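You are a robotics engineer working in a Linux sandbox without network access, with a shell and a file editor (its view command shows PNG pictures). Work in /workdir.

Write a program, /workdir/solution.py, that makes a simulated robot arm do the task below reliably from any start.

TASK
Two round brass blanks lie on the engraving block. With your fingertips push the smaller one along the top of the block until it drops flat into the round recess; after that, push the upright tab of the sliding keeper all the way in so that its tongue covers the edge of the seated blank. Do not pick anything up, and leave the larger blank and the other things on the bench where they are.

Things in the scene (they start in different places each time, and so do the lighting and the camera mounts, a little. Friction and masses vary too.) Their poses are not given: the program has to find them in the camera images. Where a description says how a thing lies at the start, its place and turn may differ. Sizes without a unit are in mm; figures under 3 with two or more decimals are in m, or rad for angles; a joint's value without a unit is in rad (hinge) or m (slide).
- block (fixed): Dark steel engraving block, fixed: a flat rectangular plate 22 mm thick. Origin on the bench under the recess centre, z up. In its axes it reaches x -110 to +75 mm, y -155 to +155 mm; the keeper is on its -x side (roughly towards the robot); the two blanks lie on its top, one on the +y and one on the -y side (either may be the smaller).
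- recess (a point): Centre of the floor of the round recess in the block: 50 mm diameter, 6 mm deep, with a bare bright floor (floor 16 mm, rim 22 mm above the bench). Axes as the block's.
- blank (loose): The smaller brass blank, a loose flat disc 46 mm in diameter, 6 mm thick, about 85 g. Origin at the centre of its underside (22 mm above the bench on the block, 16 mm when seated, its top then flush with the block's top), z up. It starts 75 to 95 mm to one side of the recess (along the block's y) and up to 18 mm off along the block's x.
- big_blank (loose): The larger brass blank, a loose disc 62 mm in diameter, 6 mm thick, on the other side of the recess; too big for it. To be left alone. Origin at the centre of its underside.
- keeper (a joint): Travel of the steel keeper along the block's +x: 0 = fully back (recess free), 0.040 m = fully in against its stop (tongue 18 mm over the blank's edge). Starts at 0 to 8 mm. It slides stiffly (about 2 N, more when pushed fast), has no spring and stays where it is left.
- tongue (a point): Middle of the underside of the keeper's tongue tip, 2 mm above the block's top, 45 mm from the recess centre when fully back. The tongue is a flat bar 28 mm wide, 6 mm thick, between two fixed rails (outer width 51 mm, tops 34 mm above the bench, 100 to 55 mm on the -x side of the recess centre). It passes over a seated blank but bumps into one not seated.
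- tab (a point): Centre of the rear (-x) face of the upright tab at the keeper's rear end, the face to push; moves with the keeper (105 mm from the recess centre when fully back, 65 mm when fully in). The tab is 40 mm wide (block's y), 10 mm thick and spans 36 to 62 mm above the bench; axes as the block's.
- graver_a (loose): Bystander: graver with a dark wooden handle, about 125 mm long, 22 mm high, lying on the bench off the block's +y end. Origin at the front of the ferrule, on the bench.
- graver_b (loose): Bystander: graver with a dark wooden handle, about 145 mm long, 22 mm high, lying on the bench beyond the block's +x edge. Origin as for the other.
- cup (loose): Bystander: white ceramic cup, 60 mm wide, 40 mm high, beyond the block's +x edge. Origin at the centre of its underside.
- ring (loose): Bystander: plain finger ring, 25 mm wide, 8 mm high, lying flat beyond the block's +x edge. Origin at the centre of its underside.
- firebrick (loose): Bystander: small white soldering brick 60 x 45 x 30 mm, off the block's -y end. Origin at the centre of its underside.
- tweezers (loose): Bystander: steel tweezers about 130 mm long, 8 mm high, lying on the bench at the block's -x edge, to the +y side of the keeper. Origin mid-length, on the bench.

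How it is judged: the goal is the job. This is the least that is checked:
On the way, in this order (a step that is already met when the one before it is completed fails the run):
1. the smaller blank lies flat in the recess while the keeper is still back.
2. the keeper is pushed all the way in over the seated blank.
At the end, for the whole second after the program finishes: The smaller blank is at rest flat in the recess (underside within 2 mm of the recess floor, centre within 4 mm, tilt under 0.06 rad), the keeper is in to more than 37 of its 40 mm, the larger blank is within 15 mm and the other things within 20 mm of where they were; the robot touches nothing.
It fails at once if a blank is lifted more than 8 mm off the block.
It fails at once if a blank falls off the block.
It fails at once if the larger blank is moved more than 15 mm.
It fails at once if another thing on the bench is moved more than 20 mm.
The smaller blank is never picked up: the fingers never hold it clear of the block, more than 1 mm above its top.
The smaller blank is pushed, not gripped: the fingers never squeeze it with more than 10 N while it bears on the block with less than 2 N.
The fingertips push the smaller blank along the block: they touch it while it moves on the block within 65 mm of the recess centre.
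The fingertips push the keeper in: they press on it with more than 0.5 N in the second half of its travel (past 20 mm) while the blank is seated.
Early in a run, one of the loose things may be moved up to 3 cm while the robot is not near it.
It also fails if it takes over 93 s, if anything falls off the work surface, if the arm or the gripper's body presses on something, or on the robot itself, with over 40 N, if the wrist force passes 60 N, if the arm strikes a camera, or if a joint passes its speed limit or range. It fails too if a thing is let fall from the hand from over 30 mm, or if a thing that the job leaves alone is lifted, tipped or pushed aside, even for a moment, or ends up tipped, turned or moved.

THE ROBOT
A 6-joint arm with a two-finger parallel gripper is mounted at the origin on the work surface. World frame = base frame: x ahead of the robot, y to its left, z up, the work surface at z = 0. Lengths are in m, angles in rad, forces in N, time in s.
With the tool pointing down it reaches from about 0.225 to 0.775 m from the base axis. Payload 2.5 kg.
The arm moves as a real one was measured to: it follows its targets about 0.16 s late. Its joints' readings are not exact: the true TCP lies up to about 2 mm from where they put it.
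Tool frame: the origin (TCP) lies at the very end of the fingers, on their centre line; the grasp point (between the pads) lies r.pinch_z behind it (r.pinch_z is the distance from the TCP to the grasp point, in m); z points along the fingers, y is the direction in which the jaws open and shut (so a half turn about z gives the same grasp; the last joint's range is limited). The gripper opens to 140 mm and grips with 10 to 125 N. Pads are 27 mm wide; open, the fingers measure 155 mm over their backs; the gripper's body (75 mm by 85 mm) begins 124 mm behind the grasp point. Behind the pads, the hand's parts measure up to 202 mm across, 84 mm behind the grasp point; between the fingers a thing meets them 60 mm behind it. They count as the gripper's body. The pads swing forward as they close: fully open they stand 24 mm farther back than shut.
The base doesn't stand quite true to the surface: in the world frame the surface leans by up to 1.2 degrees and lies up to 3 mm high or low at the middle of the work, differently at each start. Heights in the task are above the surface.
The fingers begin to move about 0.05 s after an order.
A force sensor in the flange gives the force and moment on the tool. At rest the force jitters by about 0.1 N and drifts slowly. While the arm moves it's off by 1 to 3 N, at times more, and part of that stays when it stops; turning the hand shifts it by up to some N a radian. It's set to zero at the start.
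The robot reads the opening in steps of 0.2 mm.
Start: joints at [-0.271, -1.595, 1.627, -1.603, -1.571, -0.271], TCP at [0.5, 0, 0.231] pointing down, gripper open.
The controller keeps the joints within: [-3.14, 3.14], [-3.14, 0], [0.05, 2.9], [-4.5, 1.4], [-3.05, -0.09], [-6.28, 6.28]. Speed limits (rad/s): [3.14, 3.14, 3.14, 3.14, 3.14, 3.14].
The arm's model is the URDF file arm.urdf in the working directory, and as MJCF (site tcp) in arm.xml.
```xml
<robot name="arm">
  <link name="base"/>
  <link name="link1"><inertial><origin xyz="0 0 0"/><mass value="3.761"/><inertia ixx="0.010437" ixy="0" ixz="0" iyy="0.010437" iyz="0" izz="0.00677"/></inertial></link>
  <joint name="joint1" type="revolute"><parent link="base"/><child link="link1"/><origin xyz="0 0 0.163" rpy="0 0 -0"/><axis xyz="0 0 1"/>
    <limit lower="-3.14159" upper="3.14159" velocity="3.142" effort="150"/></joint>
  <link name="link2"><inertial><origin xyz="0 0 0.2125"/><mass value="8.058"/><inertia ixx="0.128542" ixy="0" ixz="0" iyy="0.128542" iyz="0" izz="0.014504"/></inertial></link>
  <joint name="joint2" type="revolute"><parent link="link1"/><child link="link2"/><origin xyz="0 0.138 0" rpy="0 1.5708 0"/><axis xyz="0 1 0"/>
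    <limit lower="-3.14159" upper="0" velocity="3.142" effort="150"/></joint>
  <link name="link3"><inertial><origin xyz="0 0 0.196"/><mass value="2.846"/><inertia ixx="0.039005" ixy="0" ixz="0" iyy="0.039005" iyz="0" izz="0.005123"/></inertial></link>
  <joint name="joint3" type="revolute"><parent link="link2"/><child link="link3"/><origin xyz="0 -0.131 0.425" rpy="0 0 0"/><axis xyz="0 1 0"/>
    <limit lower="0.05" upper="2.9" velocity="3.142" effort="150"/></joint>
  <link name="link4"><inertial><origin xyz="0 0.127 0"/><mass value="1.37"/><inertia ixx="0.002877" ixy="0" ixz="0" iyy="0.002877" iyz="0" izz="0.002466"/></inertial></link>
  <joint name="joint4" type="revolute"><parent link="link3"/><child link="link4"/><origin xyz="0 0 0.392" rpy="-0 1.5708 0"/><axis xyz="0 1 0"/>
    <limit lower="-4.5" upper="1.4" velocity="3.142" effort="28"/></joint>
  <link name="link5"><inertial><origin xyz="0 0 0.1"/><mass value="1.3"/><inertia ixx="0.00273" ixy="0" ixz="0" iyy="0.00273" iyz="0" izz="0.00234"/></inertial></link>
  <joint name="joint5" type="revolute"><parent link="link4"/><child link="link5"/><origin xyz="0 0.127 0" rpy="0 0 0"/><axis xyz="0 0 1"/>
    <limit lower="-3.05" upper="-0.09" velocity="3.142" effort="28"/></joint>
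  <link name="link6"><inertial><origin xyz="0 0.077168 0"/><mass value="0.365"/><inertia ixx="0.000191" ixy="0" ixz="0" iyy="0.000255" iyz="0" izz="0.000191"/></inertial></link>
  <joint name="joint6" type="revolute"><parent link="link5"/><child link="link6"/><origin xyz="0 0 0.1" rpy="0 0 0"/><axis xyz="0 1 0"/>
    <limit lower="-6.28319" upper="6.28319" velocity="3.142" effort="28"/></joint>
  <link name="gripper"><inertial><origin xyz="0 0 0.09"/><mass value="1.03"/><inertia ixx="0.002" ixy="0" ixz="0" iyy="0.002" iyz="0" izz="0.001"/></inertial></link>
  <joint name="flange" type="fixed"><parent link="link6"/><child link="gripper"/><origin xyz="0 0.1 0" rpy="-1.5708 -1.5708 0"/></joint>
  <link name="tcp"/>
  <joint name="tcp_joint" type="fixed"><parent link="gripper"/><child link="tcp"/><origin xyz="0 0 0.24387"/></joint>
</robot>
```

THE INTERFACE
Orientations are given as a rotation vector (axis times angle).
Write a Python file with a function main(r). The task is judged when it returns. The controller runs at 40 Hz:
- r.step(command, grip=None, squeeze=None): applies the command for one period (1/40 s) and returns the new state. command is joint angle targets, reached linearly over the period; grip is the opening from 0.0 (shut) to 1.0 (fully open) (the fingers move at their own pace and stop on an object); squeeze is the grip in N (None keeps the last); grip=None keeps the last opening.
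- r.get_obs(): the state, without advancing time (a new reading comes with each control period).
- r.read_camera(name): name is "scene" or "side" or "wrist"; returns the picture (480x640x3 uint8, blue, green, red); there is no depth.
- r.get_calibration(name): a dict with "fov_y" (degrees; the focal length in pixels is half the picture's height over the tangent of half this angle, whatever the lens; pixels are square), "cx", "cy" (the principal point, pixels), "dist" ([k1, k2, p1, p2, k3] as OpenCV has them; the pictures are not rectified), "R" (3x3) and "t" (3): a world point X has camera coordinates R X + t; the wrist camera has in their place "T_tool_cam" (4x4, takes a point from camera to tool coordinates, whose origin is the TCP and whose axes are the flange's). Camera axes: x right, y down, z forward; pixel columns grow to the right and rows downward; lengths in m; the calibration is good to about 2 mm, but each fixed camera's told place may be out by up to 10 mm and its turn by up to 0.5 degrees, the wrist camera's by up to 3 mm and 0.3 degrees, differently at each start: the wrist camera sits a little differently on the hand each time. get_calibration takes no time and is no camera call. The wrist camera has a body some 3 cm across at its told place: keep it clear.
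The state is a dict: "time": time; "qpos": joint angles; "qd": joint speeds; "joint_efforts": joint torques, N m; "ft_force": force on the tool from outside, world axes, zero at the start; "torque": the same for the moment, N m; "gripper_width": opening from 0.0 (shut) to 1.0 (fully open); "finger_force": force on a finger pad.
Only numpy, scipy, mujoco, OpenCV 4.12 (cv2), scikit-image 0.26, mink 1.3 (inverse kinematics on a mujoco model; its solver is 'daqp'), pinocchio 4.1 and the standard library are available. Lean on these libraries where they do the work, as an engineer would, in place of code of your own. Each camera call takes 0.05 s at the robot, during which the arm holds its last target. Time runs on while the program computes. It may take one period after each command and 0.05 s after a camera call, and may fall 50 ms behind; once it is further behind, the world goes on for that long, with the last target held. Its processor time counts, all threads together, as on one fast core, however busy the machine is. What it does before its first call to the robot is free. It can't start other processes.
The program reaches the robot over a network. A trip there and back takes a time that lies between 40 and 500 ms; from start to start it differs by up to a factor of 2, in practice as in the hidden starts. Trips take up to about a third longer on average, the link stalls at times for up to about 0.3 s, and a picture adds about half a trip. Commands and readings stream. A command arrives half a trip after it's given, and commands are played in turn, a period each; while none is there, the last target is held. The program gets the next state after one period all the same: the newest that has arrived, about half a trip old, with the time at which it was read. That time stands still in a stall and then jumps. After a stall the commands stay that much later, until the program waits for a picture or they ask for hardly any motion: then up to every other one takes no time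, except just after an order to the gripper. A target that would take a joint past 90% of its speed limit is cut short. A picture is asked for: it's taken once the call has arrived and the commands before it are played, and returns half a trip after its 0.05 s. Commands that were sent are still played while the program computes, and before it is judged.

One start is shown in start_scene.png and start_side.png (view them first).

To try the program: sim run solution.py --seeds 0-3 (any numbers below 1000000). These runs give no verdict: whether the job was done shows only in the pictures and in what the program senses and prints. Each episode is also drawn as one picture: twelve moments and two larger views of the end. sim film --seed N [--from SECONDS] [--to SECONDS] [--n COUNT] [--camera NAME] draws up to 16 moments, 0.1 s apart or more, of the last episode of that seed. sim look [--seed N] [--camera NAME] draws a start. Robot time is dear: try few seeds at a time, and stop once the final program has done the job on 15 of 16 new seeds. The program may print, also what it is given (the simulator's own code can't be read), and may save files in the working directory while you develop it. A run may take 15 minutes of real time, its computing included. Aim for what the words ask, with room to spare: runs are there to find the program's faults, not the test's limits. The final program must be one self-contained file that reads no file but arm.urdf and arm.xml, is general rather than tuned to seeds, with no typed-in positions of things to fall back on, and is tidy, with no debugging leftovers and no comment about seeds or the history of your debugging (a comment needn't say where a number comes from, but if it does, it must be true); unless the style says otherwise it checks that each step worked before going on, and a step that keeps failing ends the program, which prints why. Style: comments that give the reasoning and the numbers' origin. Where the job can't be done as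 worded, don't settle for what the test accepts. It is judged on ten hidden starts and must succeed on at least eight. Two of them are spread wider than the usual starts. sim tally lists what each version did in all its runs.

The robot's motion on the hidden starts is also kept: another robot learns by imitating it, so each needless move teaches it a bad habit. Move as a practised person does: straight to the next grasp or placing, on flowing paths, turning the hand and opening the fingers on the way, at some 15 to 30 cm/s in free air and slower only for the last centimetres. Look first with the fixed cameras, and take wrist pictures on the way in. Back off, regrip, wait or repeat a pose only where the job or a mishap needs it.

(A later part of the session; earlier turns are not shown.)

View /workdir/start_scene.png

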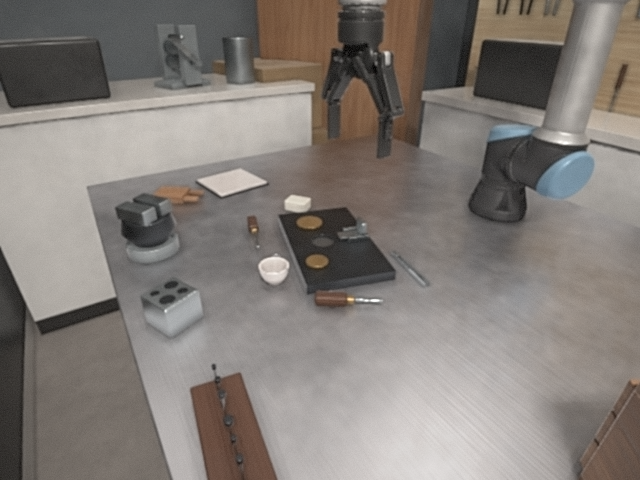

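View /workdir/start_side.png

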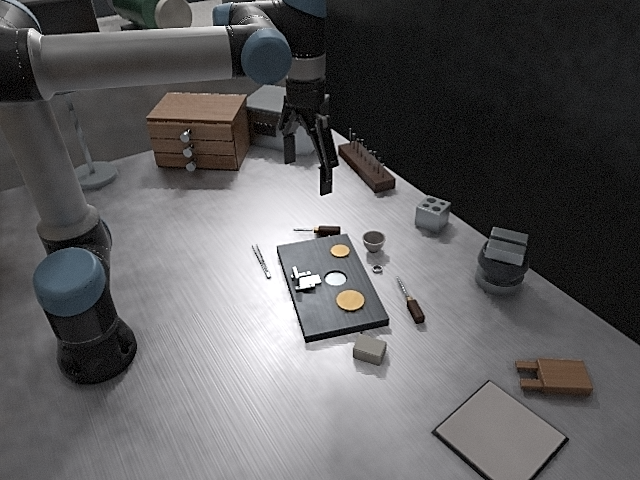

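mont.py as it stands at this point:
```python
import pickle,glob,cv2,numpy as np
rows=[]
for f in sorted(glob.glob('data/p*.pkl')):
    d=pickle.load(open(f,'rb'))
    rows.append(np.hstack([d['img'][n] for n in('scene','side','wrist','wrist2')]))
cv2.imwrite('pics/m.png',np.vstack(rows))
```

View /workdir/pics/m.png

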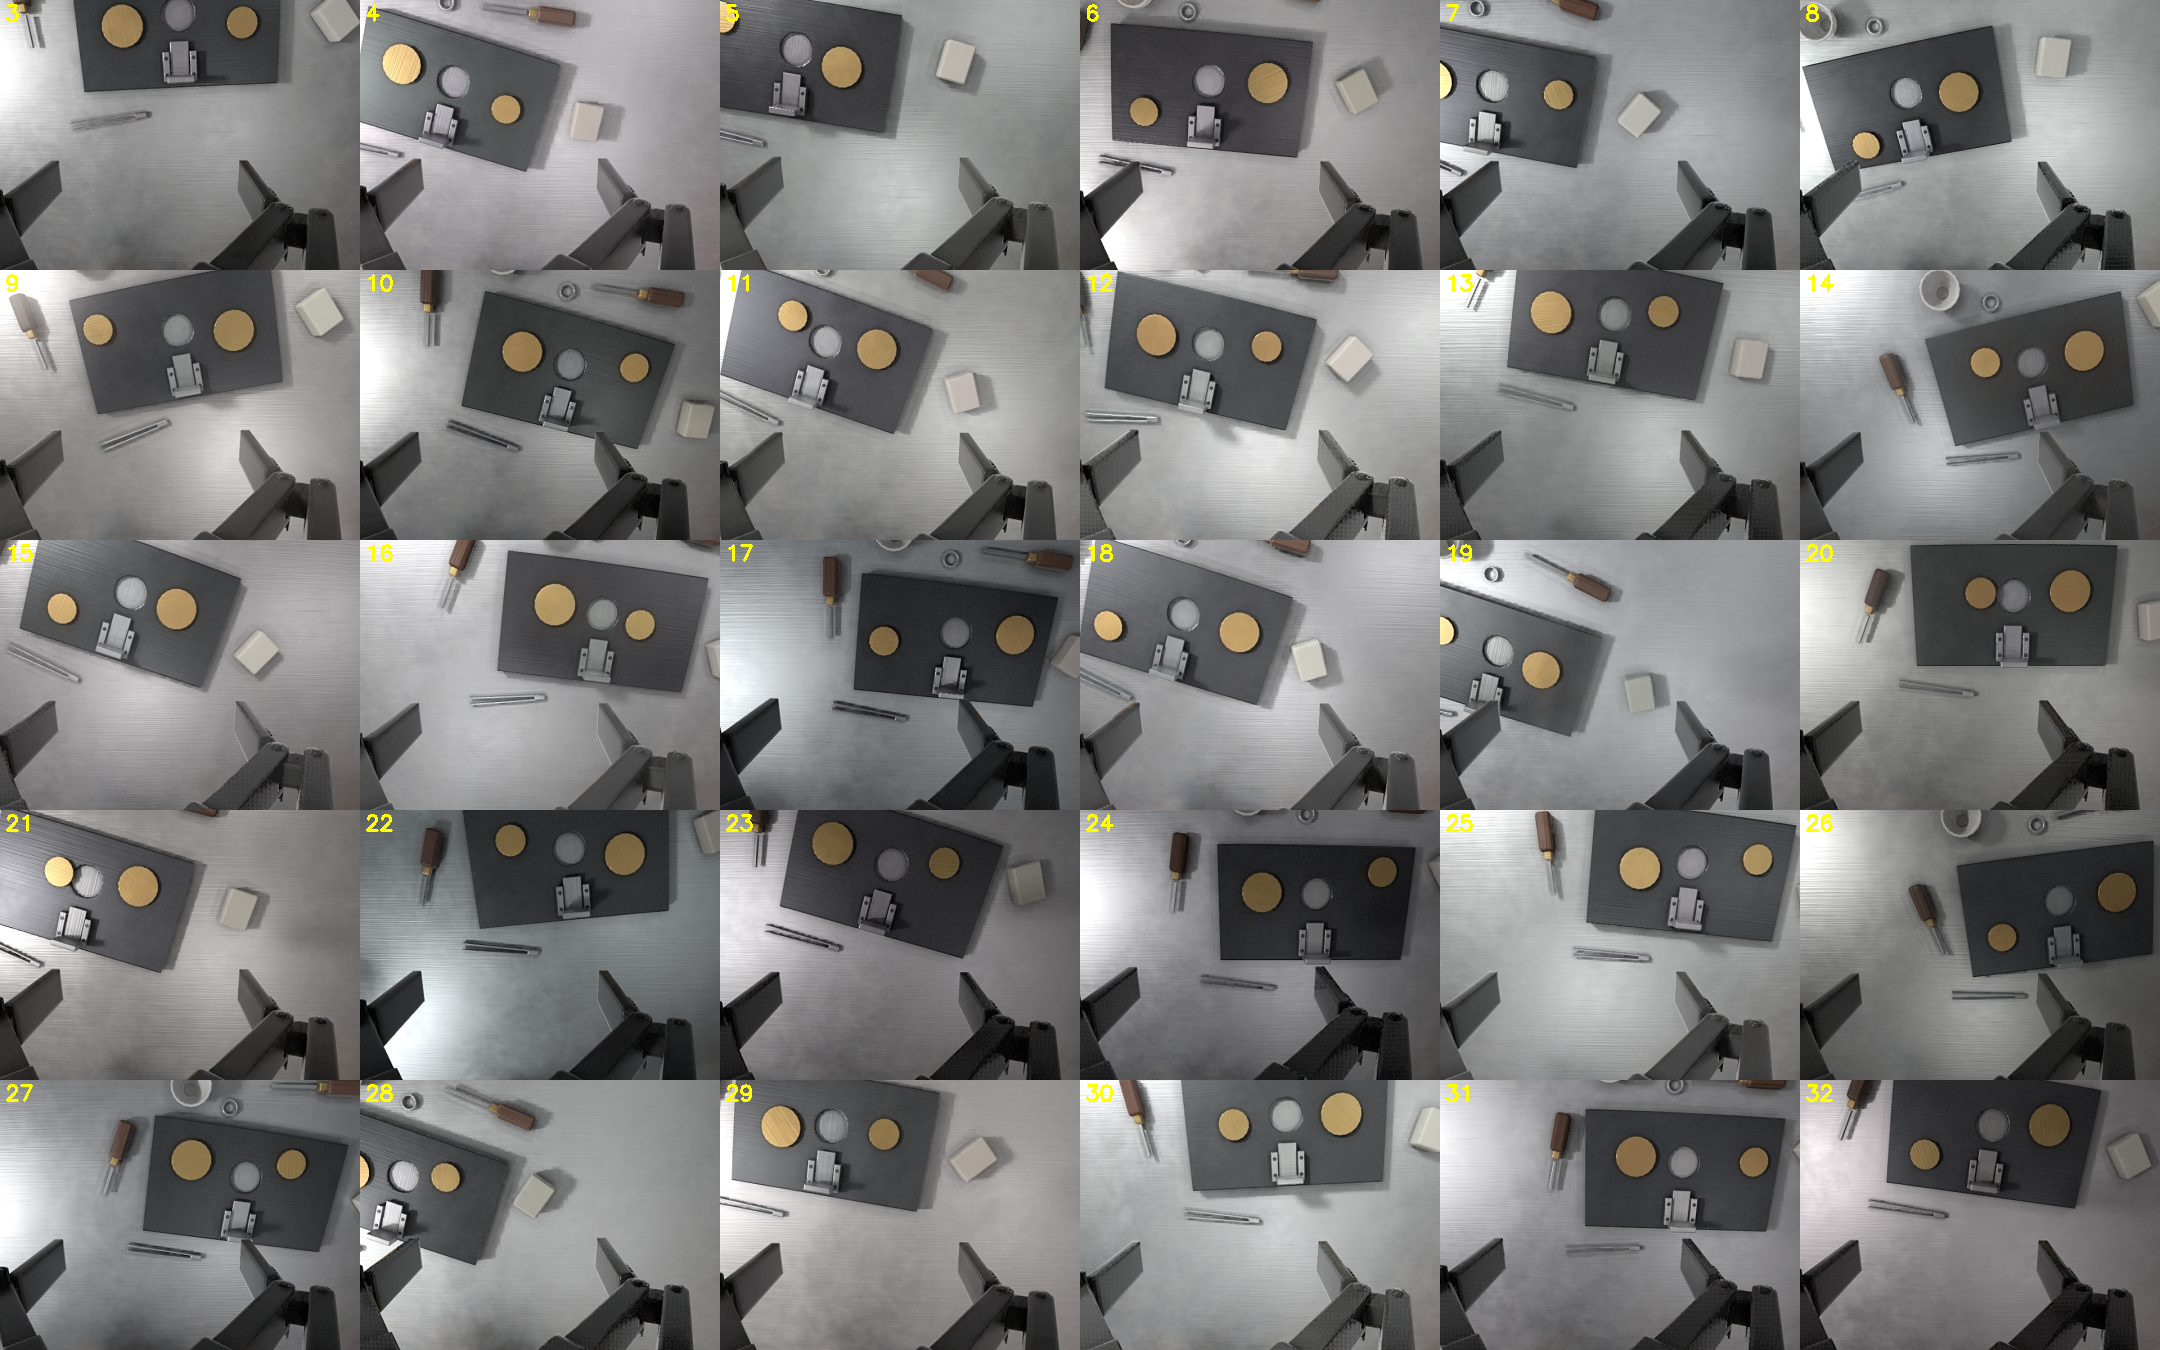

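```bash
cd /workdir; cat > vis.py <<'EOF'
import cv2
import numpy as np
from scipy.ndimage import map_coordinates
from scipy.optimize import least_squares
from scipy.spatial.transform import Rotation

cv2.setNumThreads(1)

BLOCK_X, BLOCK_Y, TOP = (-0.110, 0.075), 0.155, 0.022
RECESS_R, BLANK_R, BIG_R, BLANK_H = 0.025, 0.023, 0.031, 0.006
RAIL_X, RAIL_Y, RAIL_TOP = (-0.100, -0.055), 0.0255, 0.034
TONGUE_X, TONGUE_Y, TONGUE_TOP = -0.045, 0.014, 0.030
TAB_X, TAB_TOP, TRAVEL = -0.105, 0.062, 0.040
PAD_X, PAD_T, OPENING, OPEN_BACK = 0.0135, 0.0075, 0.140, 0.024


def pose(rotvec, t):
    T = np.eye(4)
    T[:3, :3], T[:3, 3] = Rotation.from_rotvec(rotvec).as_matrix(), t
    return T


def apply(T, p):
    return np.asarray(p) @ T[:3, :3].T + T[:3, 3]


inv = np.linalg.inv


class Picture:
    def __init__(self, bgr, cal):
        self.f = bgr.shape[0] / 2 / np.tan(np.radians(cal["fov_y"]) / 2)
        self.c = np.array([cal["cx"], cal["cy"]])
        self.dist = np.asarray(cal["dist"], float)
        smooth = cv2.GaussianBlur(bgr.astype(np.float32), (0, 0), 0.8)
        self.grey = smooth.mean(axis=2)
        self.yellow = smooth[..., 2] - smooth[..., 0]

    def project(self, p):
        x, y = p[..., 0] / p[..., 2], p[..., 1] / p[..., 2]
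        k1, k2, p1, p2, k3 = self.dist
        rr = x * x + y * y
        k = 1 + rr * (k1 + rr * (k2 + rr * k3))
        return self.c + self.f * np.stack([x * k + 2 * p1 * x * y + p2 * (rr + 2 * x * x),
                                           y * k + p1 * (rr + 2 * y * y) + 2 * p2 * x * y], -1)

    def inside(self, px, margin=3):
        h, w = self.grey.shape
        return ((px >= margin) & (px <= [w - 1 - margin, h - 1 - margin])).all(-1)

    def plan_view(self, channel, T_cam, xs, ys, z):
        grid = np.stack([*np.meshgrid(xs, ys, indexing="ij"), np.full((len(xs), len(ys)), z)], -1)
        px = self.project(apply(T_cam, grid)).astype(np.float32)
        return cv2.remap(channel, px, None, cv2.INTER_LINEAR, borderMode=cv2.BORDER_REPLICATE), self.inside(px)

    def find_edges(self, channel, T_cam, edges, reach, floor):
        """edges: rows of point, tangent, direction towards the brighter side"""
        p = apply(T_cam, edges[:, 0])
        px = self.project(p)
        along = self.project(p + 1e-3 * edges[:, 1] @ T_cam[:3, :3].T) - px
        across = self.project(p + 1e-3 * edges[:, 2] @ T_cam[:3, :3].T) - px
        along /= np.linalg.norm(along, axis=1, keepdims=True)
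        n = along[:, ::-1] * [1, -1]
        n *= np.sign((n * across).sum(1, keepdims=True))
        s = np.arange(-reach - 1, reach + 1.1, 0.5)
        at = (px[:, None, None] + s[:, None, None] * n[:, None, None]
              + np.array([-1.5, 0, 1.5])[:, None] * along[:, None, None])
        profile = map_coordinates(channel, [at[..., 1], at[..., 0]], order=1, mode="nearest").mean(2)
        slope = profile[:, 2:] - profile[:, :-2]
        k = slope[:, 1:-1].argmax(1) + 1
        a, b, c = (slope[np.arange(len(k)), k + i] for i in (-1, 0, 1))
        shift = s[k + 1] + 0.25 * (a - c) / np.minimum(a - 2 * b + c, -1e-6)
        found = px + shift[:, None] * n
        ok = (b > floor) & (b >= a) & (b >= c) & self.inside(px, reach + 2)
        return ok, found, n


def line(a, b, bright, step=0.004):
    a, b = np.array(a, float), np.array(b, float)
    length = np.linalg.norm(b - a)
    n = max(3, int(length / step))
    pts = a + np.linspace(0, 1, n)[:, None] * (b - a)
    return np.stack([pts, np.tile((b - a) / length, (n, 1)), np.tile(np.array(bright, float), (n, 1))], 1)


def block_edges(eye):
    (x0, x1), y = BLOCK_X, BLOCK_Y
    m = 0.005
    out = []
    for x, s in ((x0, -1), (x1, 1)):
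        z = 0 if s * (eye[0] - x) > 0 else TOP
        out.append(line((x, m - y, z), (x, y - m, z), (s, 0, 0)))
    for s in (-1, 1):
        z = 0 if s * eye[1] > y else TOP
        out.append(line((x0 + m, s * y, z), (x1 - m, s * y, z), (0, s, 0)))
    for s in (-1, 1):
        if s * eye[1] < RAIL_Y:
            out.append(line((RAIL_X[0] + 0.012, s * RAIL_Y, RAIL_TOP), (RAIL_X[1] - 0.002, s * RAIL_Y, RAIL_TOP), (0, -s, 0), 0.002))
        if s * eye[1] < TONGUE_Y:
            out.append(line((RAIL_X[1] + 0.002, s * TONGUE_Y, TONGUE_TOP), (TONGUE_X - 0.001, s * TONGUE_Y, TONGUE_TOP), (0, -s, 0), 0.002))
    return np.concatenate(out)


def pad_edges(px=PAD_X, t=PAD_T, half=OPENING/2, back=OPEN_BACK):
    out = []
    z = -back
    for s in (-1, 1):
        y = s * half
        out += [line((px, y + s * 0.0015, z), (px, y + s * (t - 0.0015), z), (0, 0, 1), 0.0005),
                line((0.002 - px, y, z), (px - 0.002, y, z), (0, -s, 0), 0.001),
                line((-px, y, z - 0.002), (-px, y, z - 0.02), (-1, 0, 0), 0.001),
                line((px, y + s * t, z - 0.002), (px, y + s * t, z - 0.03), (0, s, 0), 0.0015)]
    return out


def match_block(pic, T_cam, xs, ys, yaws):
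    cell = xs[1] - xs[0]
    view, valid = pic.plan_view(np.log(cv2.GaussianBlur(pic.grey, (0, 0), 1.2) + 10), T_cam, xs, ys, TOP)

    def gradient(a):
        return np.dstack([cv2.Scharr(a, cv2.CV_32F, 1, 0), cv2.Scharr(a, cv2.CV_32F, 0, 1)]) / 32

    g = gradient(view) * valid[..., None]
    g /= np.linalg.norm(g, axis=2, keepdims=True) + 0.08
    half = int(0.24 / cell)
    eye = inv(T_cam)[:3, 3]
    lean = (eye[:2] - [xs.mean(), ys.mean()]) * TOP / eye[2]
    best = (-np.inf,)
    for yaw in yaws:
        R = pose([0, 0, yaw], 0)[:2, :2]
        def pixels(pts):
            return np.round((np.asarray(pts)[:, ::-1] / cell + half) * 16).astype(np.int32)
        top = np.array([(x, y) for x in BLOCK_X for y in (-BLOCK_Y, BLOCK_Y)]) @ R.T
        keeper = np.array([(x, y) for x in RAIL_X for y in (-RAIL_Y, RAIL_Y)]) @ R.T
        t = np.full((2 * half + 1,) * 2, 255, np.uint8)
        cv2.fillConvexPoly(t, cv2.convexHull(pixels(np.vstack([top, top + lean]))), 0, cv2.LINE_AA, 4)
        cv2.fillConvexPoly(t, cv2.convexHull(pixels(keeper)), 255, cv2.LINE_AA, 4)
        cv2.circle(t, (half * 16, half * 16), int(RECESS_R / cell * 16), 255, -1, cv2.LINE_AA, 4)
        t = gradient(cv2.GaussianBlur(t.astype(np.float32), (0, 0), 1.0))
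        score = cv2.matchTemplate(g, t, cv2.TM_CCORR) / np.linalg.norm(t, axis=2).sum()
        _, peak, _, (j, i) = cv2.minMaxLoc(score)
        best = max(best, (peak, xs[i + half], ys[j + half], yaw))
    return best
EOF
cat > t1.py <<'EOF'
from vis import *
import pickle,glob,time,mujoco
m=mujoco.MjModel.from_xml_path('arm.xml'); dd=mujoco.MjData(m)
def fk(q):
    dd.qpos[:]=q; mujoco.mj_kinematics(m,dd); T=np.eye(4); T[:3,:3]=dd.site_xmat[0].reshape(3,3); T[:3,3]=dd.site_xpos[0]; return T
D=[pickle.load(open(f,'rb')) for f in sorted(glob.glob('data/p*.pkl'))]
cal=D[0]['cal']; T0=fk(D[0]['obs']['qpos']); print(T0.round(4))
def img(n,s): return D[s]['img'][n] if s<3 else cv2.imread(f'looks/{n}_{s}.png')
if __name__=='__main__':
  X=cal['wrist']['T_tool_cam']
  for s in range(33):
    o=[]
    t=time.process_time()
    for n in('scene','side'):
        c=D[s if s<3 else 0]['cal'][n]; T=np.eye(4);T[:3,:3]=c['R'];T[:3,3]=c['t']
        o.append(match_block(Picture(img(n,s),c),T,np.arange(0.1,1.05,0.006),np.arange(-0.55,0.6,0.006),np.radians(np.arange(-60,61,4))))
    t=time.process_time()-t
    o.append(match_block(Picture(img('wrist',s),cal['wrist']),inv(T0@X),np.arange(0.1,1.05,0.006),np.arange(-0.55,0.6,0.006),np.radians(np.arange(-60,61,4))))
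    print(s,np.round(o,3).tolist(),round(t,2))
EOF
python3 t1.py
```

```text
[[ 1.      0.     -0.      0.5   ]
 [ 0.     -1.     -0.      0.    ]
 [-0.      0.     -1.      0.2312]
 [ 0.      0.      0.      1.    ]]
0 [[0.464, 0.562, -0.088, -0.349], [0.466, 0.568, -0.082, -0.349], [0.465, 0.574, -0.082, -0.349]] 0.18
1 [[0.314, 0.646, 0.182, 0.349], [0.366, 0.634, 0.164, 0.209], [0.193, 0.634, 0.188, 0.279]] 0.17
2 [[0.385, 0.598, 0.008, -0.279], [0.486, 0.604, 0.014, -0.279], [0.421, 0.592, -0.004, -0.279]] 0.18
3 [[0.455, 0.646, -0.01, 0.07], [0.488, 0.664, -0.034, 0.07], [0.311, 0.664, -0.022, 0.07]] 0.22
4 [[0.421, 0.562, 0.092, -0.209], [0.384, 0.58, 0.104, -0.349], [0.356, 0.562, 0.098, -0.279]] 0.23
5 [[0.446, 0.598, 0.158, -0.14], [0.33, 0.592, 0.098, -0.14], [0.298, 0.61, 0.134, -0.209]] 0.24
6 [[0.494, 0.562, 0.05, -0.07], [0.452, 0.562, 0.038, -0.209], [0.484, 0.562, 0.056, -0.07]] 0.24
7 [[0.45, 0.532, 0.194, -0.14], [0.43, 0.58, 0.17, -0.209], [0.329, 0.556, 0.164, -0.209]] 0.22
8 [[0.295, 0.55, 0.122, 0.349], [0.43, 0.532, 0.056, 0.14], [0.435, 0.544, 0.086, 0.209]] 0.23
9 [[0.39, 0.592, 0.002, 0.209], [0.354, 0.574, -0.034, 0.14], [0.451, 0.592, -0.022, 0.209]] 0.2
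10 [[0.411, 0.508, -0.088, -0.279], [0.378, 0.526, -0.088, -0.279], [0.445, 0.544, -0.076, -0.279]] 0.22
11 [[0.421, 0.574, 0.074, -0.349], [0.306, 0.61, 0.074, -0.349], [0.363, 0.574, 0.08, -0.349]] 0.22
12 [[0.326, 0.574, 0.074, -0.209], [0.424, 0.562, 0.02, -0.209], [0.472, 0.574, 0.056, -0.209]] 0.24
13 [[0.339, 0.628, -0.01, -0.07], [0.301, 0.604, -0.028, -0.14], [0.371, 0.616, -0.022, -0.209]] 0.2
14 [[0.389, 0.526, -0.1, 0.279], [0.351, 0.538, -0.124, 0.209], [0.472, 0.544, -0.112, 0.209]] 0.19
15 [[0.493, 0.598, 0.05, -0.279], [0.323, 0.586, 0.02, -0.349], [0.404, 0.604, 0.05, -0.349]] 0.21
16 [[0.346, 0.574, -0.094, -0.07], [0.4, 0.598, -0.112, -0.14], [0.496, 0.574, -0.124, -0.14]] 0.22
17 [[0.453, 0.562, -0.124, 0.0], [0.409, 0.55, -0.106, -0.14], [0.477, 0.544, -0.118, -0.14]] 0.21
18 [[0.323, 0.568, 0.092, -0.209], [0.311, 0.568, 0.098, -0.279], [0.343, 0.574, 0.092, -0.279]] 0.23
19 [[0.374, 0.502, 0.17, -0.279], [0.331, 0.526, 0.122, -0.349], [0.294, 0.52, 0.17, -0.349]] 0.24
20 [[0.46, 0.586, -0.076, 0.07], [0.409, 0.616, -0.106, 0.0], [0.417, 0.598, -0.082, 0.0]] 0.19
21 [[0.467, 0.55, 0.104, -0.279], [0.356, 0.556, 0.086, -0.349], [0.292, 0.58, 0.11, -0.279]] 0.2
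22 [[0.27, 0.628, -0.04, 0.07], [0.355, 0.61, -0.124, 0.07], [0.339, 0.628, -0.07, 0.07]] 0.23
23 [[0.344, 0.622, 0.008, -0.279], [0.463, 0.64, -0.022, -0.279], [0.415, 0.604, -0.016, -0.279]] 0.21
24 [[0.422, 0.556, -0.094, 0.0], [0.539, 0.568, -0.118, -0.07], [0.5, 0.556, -0.112, 0.0]] 0.2
25 [[0.324, 0.622, -0.118, -0.07], [0.302, 0.592, -0.154, -0.14], [0.394, 0.604, -0.136, -0.07]] 0.23
26 [[0.343, 0.568, -0.106, 0.209], [0.377, 0.538, -0.178, 0.14], [0.466, 0.55, -0.154, 0.14]] 0.23
27 [[0.285, 0.562, -0.088, -0.14], [0.377, 0.55, -0.148, -0.209], [0.458, 0.538, -0.136, -0.14]] 0.18
28 [[0.4, 0.538, 0.182, -0.279], [0.448, 0.562, 0.182, -0.349], [0.313, 0.544, 0.188, -0.349]] 0.2
29 [[0.322, 0.622, 0.14, -0.14], [0.345, 0.61, 0.05, -0.209], [0.316, 0.616, 0.074, -0.209]] 0.2
30 [[0.378, 0.658, -0.04, 0.14], [0.395, 0.616, -0.112, 0.07], [0.363, 0.628, -0.064, 0.07]] 0.2
31 [[0.378, 0.574, -0.124, 0.07], [0.328, 0.556, -0.13, -0.07], [0.469, 0.562, -0.13, -0.07]] 0.18
32 [[0.439, 0.592, -0.046, -0.07], [0.346, 0.616, -0.082, -0.209], [0.384, 0.616, -0.046, -0.14]] 0.21
```

```bash
cd /workdir; cat > t2.py <<'EOF'
from t1 import *
X=cal['wrist']['T_tool_cam']
def fit(pic,T,edgef,reaches,sig,floor=2):
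    T0_=T; x=np.zeros(6)
    for reach in reaches:
        e=edgef(inv(T)[:3,3])
        ok,f,n=pic.find_edges(pic.grey,T,e,reach,floor)
        def res(x):
            r=((pic.project(apply(T0_@pose(x[:3],x[3:]),e[ok,0]))-f[ok])*n[ok]).sum(1)
            return np.r_[r,0.3*x/sig]
        x=least_squares(res,x,loss='cauchy',f_scale=reach/5,x_scale=sig).x
        T=T0_@pose(x[:3],x[3:])
    r=((pic.project(apply(T,e[:,0]))-f)*n).sum(1); r[~ok]=np.nan
    return T,x,r,e,f
out=[];PR=[];ims=[]
for s in range(33):
    im=img('wrist',s); pic=Picture(im,cal['wrist'])
    _,x,y,yaw=match_block(pic,inv(T0@X),np.arange(0.1,1.05,0.006),np.arange(-0.55,0.6,0.006),np.radians(np.arange(-60,61,4)))
    T,xx,r,e,f=fit(pic,inv(T0@X)@pose([0,0,yaw],[x,y,0]),block_edges,(12,6,3,2),np.r_[.02,.02,.1,.02,.02,.01])
    B=T0@X@T
    pe=pad_edges()
    Tp,xp,rp,ep,fp=fit(pic,inv(X),lambda eye:np.concatenate(pe),(10,5,3),np.r_[1e-3,1e-3,1e-3,.005,.005,.005])
    k=np.cumsum([0]+[len(a) for a in pe]); pr=[np.nanmedian(rp[a:b]) for a,b in zip(k,k[1:])]; PR.append(pr)
    # discs
    xs=np.arange(-.11,.075,.001);ys=np.arange(-.155,.155,.001)
    v,val=pic.plan_view(pic.yellow/(pic.grey+10),T,xs,ys,TOP+BLANK_H)
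    n,lab,st,c=cv2.connectedComponentsWithStats(((v>.3)&val).astype(np.uint8))
    ds=[(round(xs[0]*1e3+c[i,1]),round(ys[0]*1e3+c[i,0]),round(2*np.sqrt(st[i,4]/np.pi),1),round(float(np.median(v[lab==i])),2)) for i in range(1,n) if st[i,4]>100]
    print(s,'B',(B[:3,3]*1e3).round(1),np.degrees(Rotation.from_matrix(B[:3,:3]).as_euler('xyz')).round(2),'mad %.2f'%np.nanmedian(abs(r)),'pad',(xp[3:]*1e3).round(1),np.round(pr,1),ds)
    if s in(0,1,4,17,19,30):
        big=cv2.resize((255*(im/255.)**.6).astype(np.uint8),None,fx=2,fy=2,interpolation=cv2.INTER_CUBIC)
        a=np.linspace(0,6.28,40)
        for p in np.vstack([pic.project(apply(T,e[:,0])),pic.project(apply(Tp,ep[:,0])),pic.project(apply(T,np.c_[.025*np.cos(a),.025*np.sin(a),a*0+TOP]))]): cv2.circle(big,tuple(np.round((p+.5)*2-.5).astype(int)),1,(0,0,255),-1)
        ims.append(big[:760,:1100])
print(np.nanmedian(PR,0).round(2),np.nanstd(PR,0).round(2))
cv2.imwrite('pics/m.png',np.vstack([np.hstack(ims[i:i+2]) for i in(0,2,4)]))
EOF
python3 t2.py 2>&1 | grep -v Warn
```

View /workdir/pics/m.png

```text
  k=np.cumsum([0]+[len(a) for a in pe]); pr=[np.nanmedian(rp[a:b]) for a,b in zip(k,k[1:])]; PR.append(pr)
[[ 1.      0.     -0.      0.5   ]
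 [ 0.     -1.     -0.      0.    ]
 [-0.      0.     -1.      0.2312]
 [ 0.      0.      0.      1.    ]]
0 B [570.2 -78.2   0.7] [  0.55   0.44 -19.94] mad 0.09 pad [-0.9  0.5 -2.4] [-0.1  0.1  2.6  0.5 -0.3  0.1  2.2  1.7] [(-73, -115, np.float64(48.2), 0.53), (11, 93, np.float64(64.4), 0.53)]
1 B [640.4 176.8   6.1] [-13.69  -4.02  16.76] mad 0.49 pad [-0.5 -2.3 -1.9] [-0.3  0.2  2.8  0.4 -0.1  0.   2.   0.6] [(-11, 75, np.float64(43.0), 0.55), (-11, -77, np.float64(45.9), 0.53)]
2 B [590.5  -1.6  -2.3] [  0.14   0.22 -17.03] mad 0.08 pad [-0.5  0.4 -1. ] [-0.5  0.2  2.6  1.2 -0.1 -0.   1.4  1.1] [(-19, -88, np.float64(48.1), 0.54), (4, 89, np.float64(64.6), 0.53)]
3 B [662.8 -22.3  -1.4] [-0.08 -0.99  2.7 ] mad 0.06 pad [ 2.1 -0.3 -3.1] [-0.2  0.1  2.4  0.7 -0.1  0.   2.2  1. ] [(-15, 83, np.float64(64.5), 0.53), (-18, -96, np.float64(47.9), 0.54)]
4 B [560.6 107.    3.9] [ -0.61  -1.99 -17.21] mad 0.07 pad [ 1.5 -0.2  1. ] [-0.1  0.1  1.9  0.9 -0.2  0.1  1.8  0.7] [(-15, -89, np.float64(47.5), 0.52), (6, 83, np.float64(61.6), 0.47)]
5 B [610.8 132.8  -2.6] [ 0.6   6.61 -9.28] mad 0.11 pad [ 3.3  0.5 -0.5] [-0.6  0.1  2.9  0.4 -0.2  0.1  2.8  0.7] [(-19, -72, np.float64(64.6), 0.53), (28, 111, np.float64(34.1), 0.49)]
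6 B [561.6  54.6   3.3] [ 0.06  1.15 -5.55] mad 0.10 pad [ 1.   0.7 -3.6] [ 0.1 -0.1  1.9  0.7 -0.1  0.1  2.7  0.8] [(-56, 98, np.float64(48.0), 0.52), (7, -93, np.float64(63.8), 0.52)]
7 B [558.8 150.6  39.6] [  0.9  -11.29 -11.74] mad 0.38 pad [ 0.7 -0.9 -2. ] [-0.1  0.1  2.   0.7 -0.3  0.3  2.8  0.6] [(2, 73, np.float64(24.6), 0.35), (10, -90, np.float64(44.1), 0.5)]
8 B [542.7  93.5  -2. ] [-0.33  0.68 10.81] mad 0.05 pad [-1.1 -1.  -2. ] [-0.9 -0.   3.2  0.9 -0.1 -0.   2.   1.8] [(-70, 83, np.float64(48.2), 0.49), (-14, -86, np.float64(64.2), 0.52)]
9 B [594.6 -21.   -1.4] [-0.55  0.78 10.49] mad 0.10 pad [ 1.7  1.  -2. ] [-0.5  0.3  3.   1.3 -0.   0.   1.3  0.9] [(-17, -86, np.float64(64.1), 0.52), (22, 118, np.float64(47.1), 0.47)]
10 B [541.  -73.6  -1.6] [  0.24   1.14 -14.63] mad 0.11 pad [-1.6 -2.2  0.4] [-0.3  0.1  2.6  0.5 -0.2  0.   2.7  0.5] [(0, 77, np.float64(64.6), 0.56), (22, -101, np.float64(48.7), 0.56)]
11 B [577.4  92.7  -6.3] [ -0.8   -0.35 -19.49] mad 0.08 pad [-0.9  1.  -0.4] [-0.3  0.1  2.7  0.8 -0.2  0.2  2.5  0.9] [(16, -83, np.float64(63.5), 0.52), (22, 55, np.float64(46.9), 0.5)]
12 B [574.3  54.8   1.2] [ -0.33  -0.67 -13.61] mad 0.08 pad [ 1.2 -0.6 -4.1] [ 1.  -0.2  0.2  nan -0.3  0.1  3.   0.5] [(-6, 79, np.float64(63.4), 0.53), (17, -90, np.float64(47.9), 0.53)]
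13 B [ 6.183e+02 -1.670e+01 -6.000e-01] [ -0.24   0.69 -10.22] mad 0.08 pad [ 2.   1.4 -2.2] [-1.5  0.4  3.6  0.4 -0.   0.1  0.7  1.1] [(-15, 93, np.float64(63.5), 0.5), (16, -74, np.float64(47.8), 0.53)]
14 B [ 5.451e+02 -1.083e+02 -4.000e-01] [-0.48 -0.21 13.76] mad 0.10 pad [-0.4  0.5 -1.7] [-0.4  0.5  3.   0.9 -0.2  0.1  2.6  0.6] [(-1, -83, np.float64(65.6), 0.54), (17, 71, np.float64(48.9), 0.52)]
15 B [606.2  50.1  -1.2] [  0.82   0.37 -18.97] mad 0.09 pad [ 1.3 -3.  -3.8] [-0.3  0.1  2.9  1.8 -0.1  0.1  2.7  0.6] [(-57, 93, np.float64(48.4), 0.5), (-2, -76, np.float64(64.1), 0.52)]
16 B [ 573.7 -123.4    4.1] [-0.67  0.18 -6.77] mad 0.08 pad [-0.5 -0.4 -3. ] [-0.3  0.2  2.6  1.2 -0.2  0.1  2.7  0.7] [(-9, -60, np.float64(48.5), 0.5), (4, 75, np.float64(64.9), 0.5)]
17 B [ 5.436e+02 -1.143e+02  3.000e-01] [ 0.84  0.01 -6.12] mad 0.10 pad [ 2.1 -0.4 -2.9] [-0.2  0.1  2.4  0.5 -0.2  0.1  3.   0.5] [(-24, 112, np.float64(48.2), 0.53), (9, -94, np.float64(64.6), 0.54)]
18 B [574.1  93.6   2.8] [  0.33  -0.73 -17.53] mad 0.06 pad [-0.6  0.2 -3.8] [-0.8  0.2  3.4  0.4 -0.1  0.1  2.7  0.6] [(-52, 107, np.float64(47.8), 0.51), (-1, -93, np.float64(63.8), 0.53)]
19 B [519.3 165.9  14.3] [  0.55  -2.64 -18.4 ] mad 0.13 pad [ 0.8 -1.9 -1.7] [ 0.1 -0.   2.   0.5 -0.   0.   1.9  0.7] [(-8, -75, np.float64(62.1), 0.5), (7, 80, np.float64(30.2), 0.39)]
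20 B [600.8 -77.2   1.3] [-1.02 -0.33  0.29] mad 0.06 pad [ 0.9 -0.2 -2.6] [-0.1  0.1  2.4  0.5 -0.1  0.   1.2  1.4] [(7, -86, np.float64(64.1), 0.56), (4, 49, np.float64(48.2), 0.55)]
21 B [576.3 103.2  11.7] [ -1.24  -0.18 -17.05] mad 0.14 pad [ 1.6  0.1 -1.4] [-0.   0.1  2.1  0.6 -0.2  0.1  1.8  0.7] [(1, 52, np.float64(44.1), 0.42), (14, -67, np.float64(61.8), 0.55)]
22 B [626.1 -70.7  -4.2] [-0.78  0.39  5.73] mad 0.09 pad [-0.2  0.5  0.1] [-0.2  0.1  2.7  0.5 -0.1  0.1  1.9  1.9] [(-16, -84, np.float64(63.9), 0.54), (21, 87, np.float64(47.9), 0.54)]
23 B [602.1 -12.6   3.8] [ -0.97  -0.44 -16.18] mad 0.06 pad [-0.4  0.4 -3.4] [-0.2  0.1  2.5  0.5 -0.1  0.1  2.   1.7] [(6, 91, np.float64(63.7), 0.55), (25, -77, np.float64(47.7), 0.56)]
24 B [ 557.9 -115.1   -4. ] [ 0.81 -0.69 -0.26] mad 0.11 pad [ 3.1 -2.7  0.1] [-0.1  0.   2.3  0.5 -0.2  0.1  2.1  0.9] [(2, 86, np.float64(64.1), 0.54), (36, -102, np.float64(48.8), 0.55)]
25 B [ 605.9 -136.8   -1.3] [-0.58  0.65 -5.75] mad 0.08 pad [-0.  -2.3 -1.8] [-0.4  0.2  2.7  1.2 -0.2  0.1  2.6  0.6] [(-18, 79, np.float64(64.0), 0.5), (15, -100, np.float64(47.9), 0.5)]
26 B [ 547.5 -153.3   -1.9] [-0.24  0.49  7.7 ] mad 0.09 pad [-1.4 -0.9 -2. ] [-0.4  0.4  2.8  0.9 -0.1  0.1  2.2  0.8] [(-46, 98, np.float64(48.0), 0.55), (2, -91, np.float64(64.6), 0.57)]
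27 B [ 537.  -131.8   -1.3] [ 0.7  -0.56 -7.68] mad 0.09 pad [0.8 2.  0.1] [-0.1  0.   2.4  0.6 -0.3  0.1  2.9  0.7] [(15, 91, np.float64(63.8), 0.53), (31, -66, np.float64(48.6), 0.54)]
28 B [554.7 182.   39.1] [  0.07  -2.67 -19.39] mad 0.16 pad [ 1.9 -1.2 -0.5] [-0.2  0.   2.8  0.2 -0.1  0.1  2.8  0.6] [(-18, 43, np.float64(24.8), 0.47), (14, -73, np.float64(43.6), 0.5)]
29 B [616.7  76.7   5.8] [-2.14  0.15 -9.67] mad 0.12 pad [-0.7  0.  -2.5] [-0.1  0.1  2.2  0.6 -0.3  0.1  2.6  0.8] [(-15, 74, np.float64(62.9), 0.52), (-1, -82, np.float64(46.8), 0.56)]
30 B [632.4 -65.4  -2.3] [-0.95 -0.8   3.15] mad 0.09 pad [ 1.  -0.5 -0.2] [-0.4  0.3  3.2  1.2 -0.1  0.1  2.   1.2] [(-4, -83, np.float64(63.8), 0.49), (-12, 79, np.float64(46.9), 0.49)]
31 B [ 560.7 -126.4   -0.6] [ 0.01 -0.94 -1.92] mad 0.07 pad [ 1.9  2.4 -1.2] [-0.3  0.1  3.   0.9  0.  -0.1  0.7  1.9] [(6, 76, np.float64(63.8), 0.55), (6, -111, np.float64(48.6), 0.55)]
32 B [616.7 -44.5   1.5] [-0.23 -0.36 -7.98] mad 0.07 pad [ 1.2 -0.8 -2.3] [-0.2  0.   2.2  0.5 -0.2  0.1  1.7  1.2] [(-58, 95, np.float64(47.7), 0.53), (12, -86, np.float64(63.8), 0.56)]
[-0.24  0.09  2.62  0.59 -0.15  0.08  2.21  0.81] [0.38 0.14 0.58 0.34 0.08 0.06 0.62 0.42]
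```

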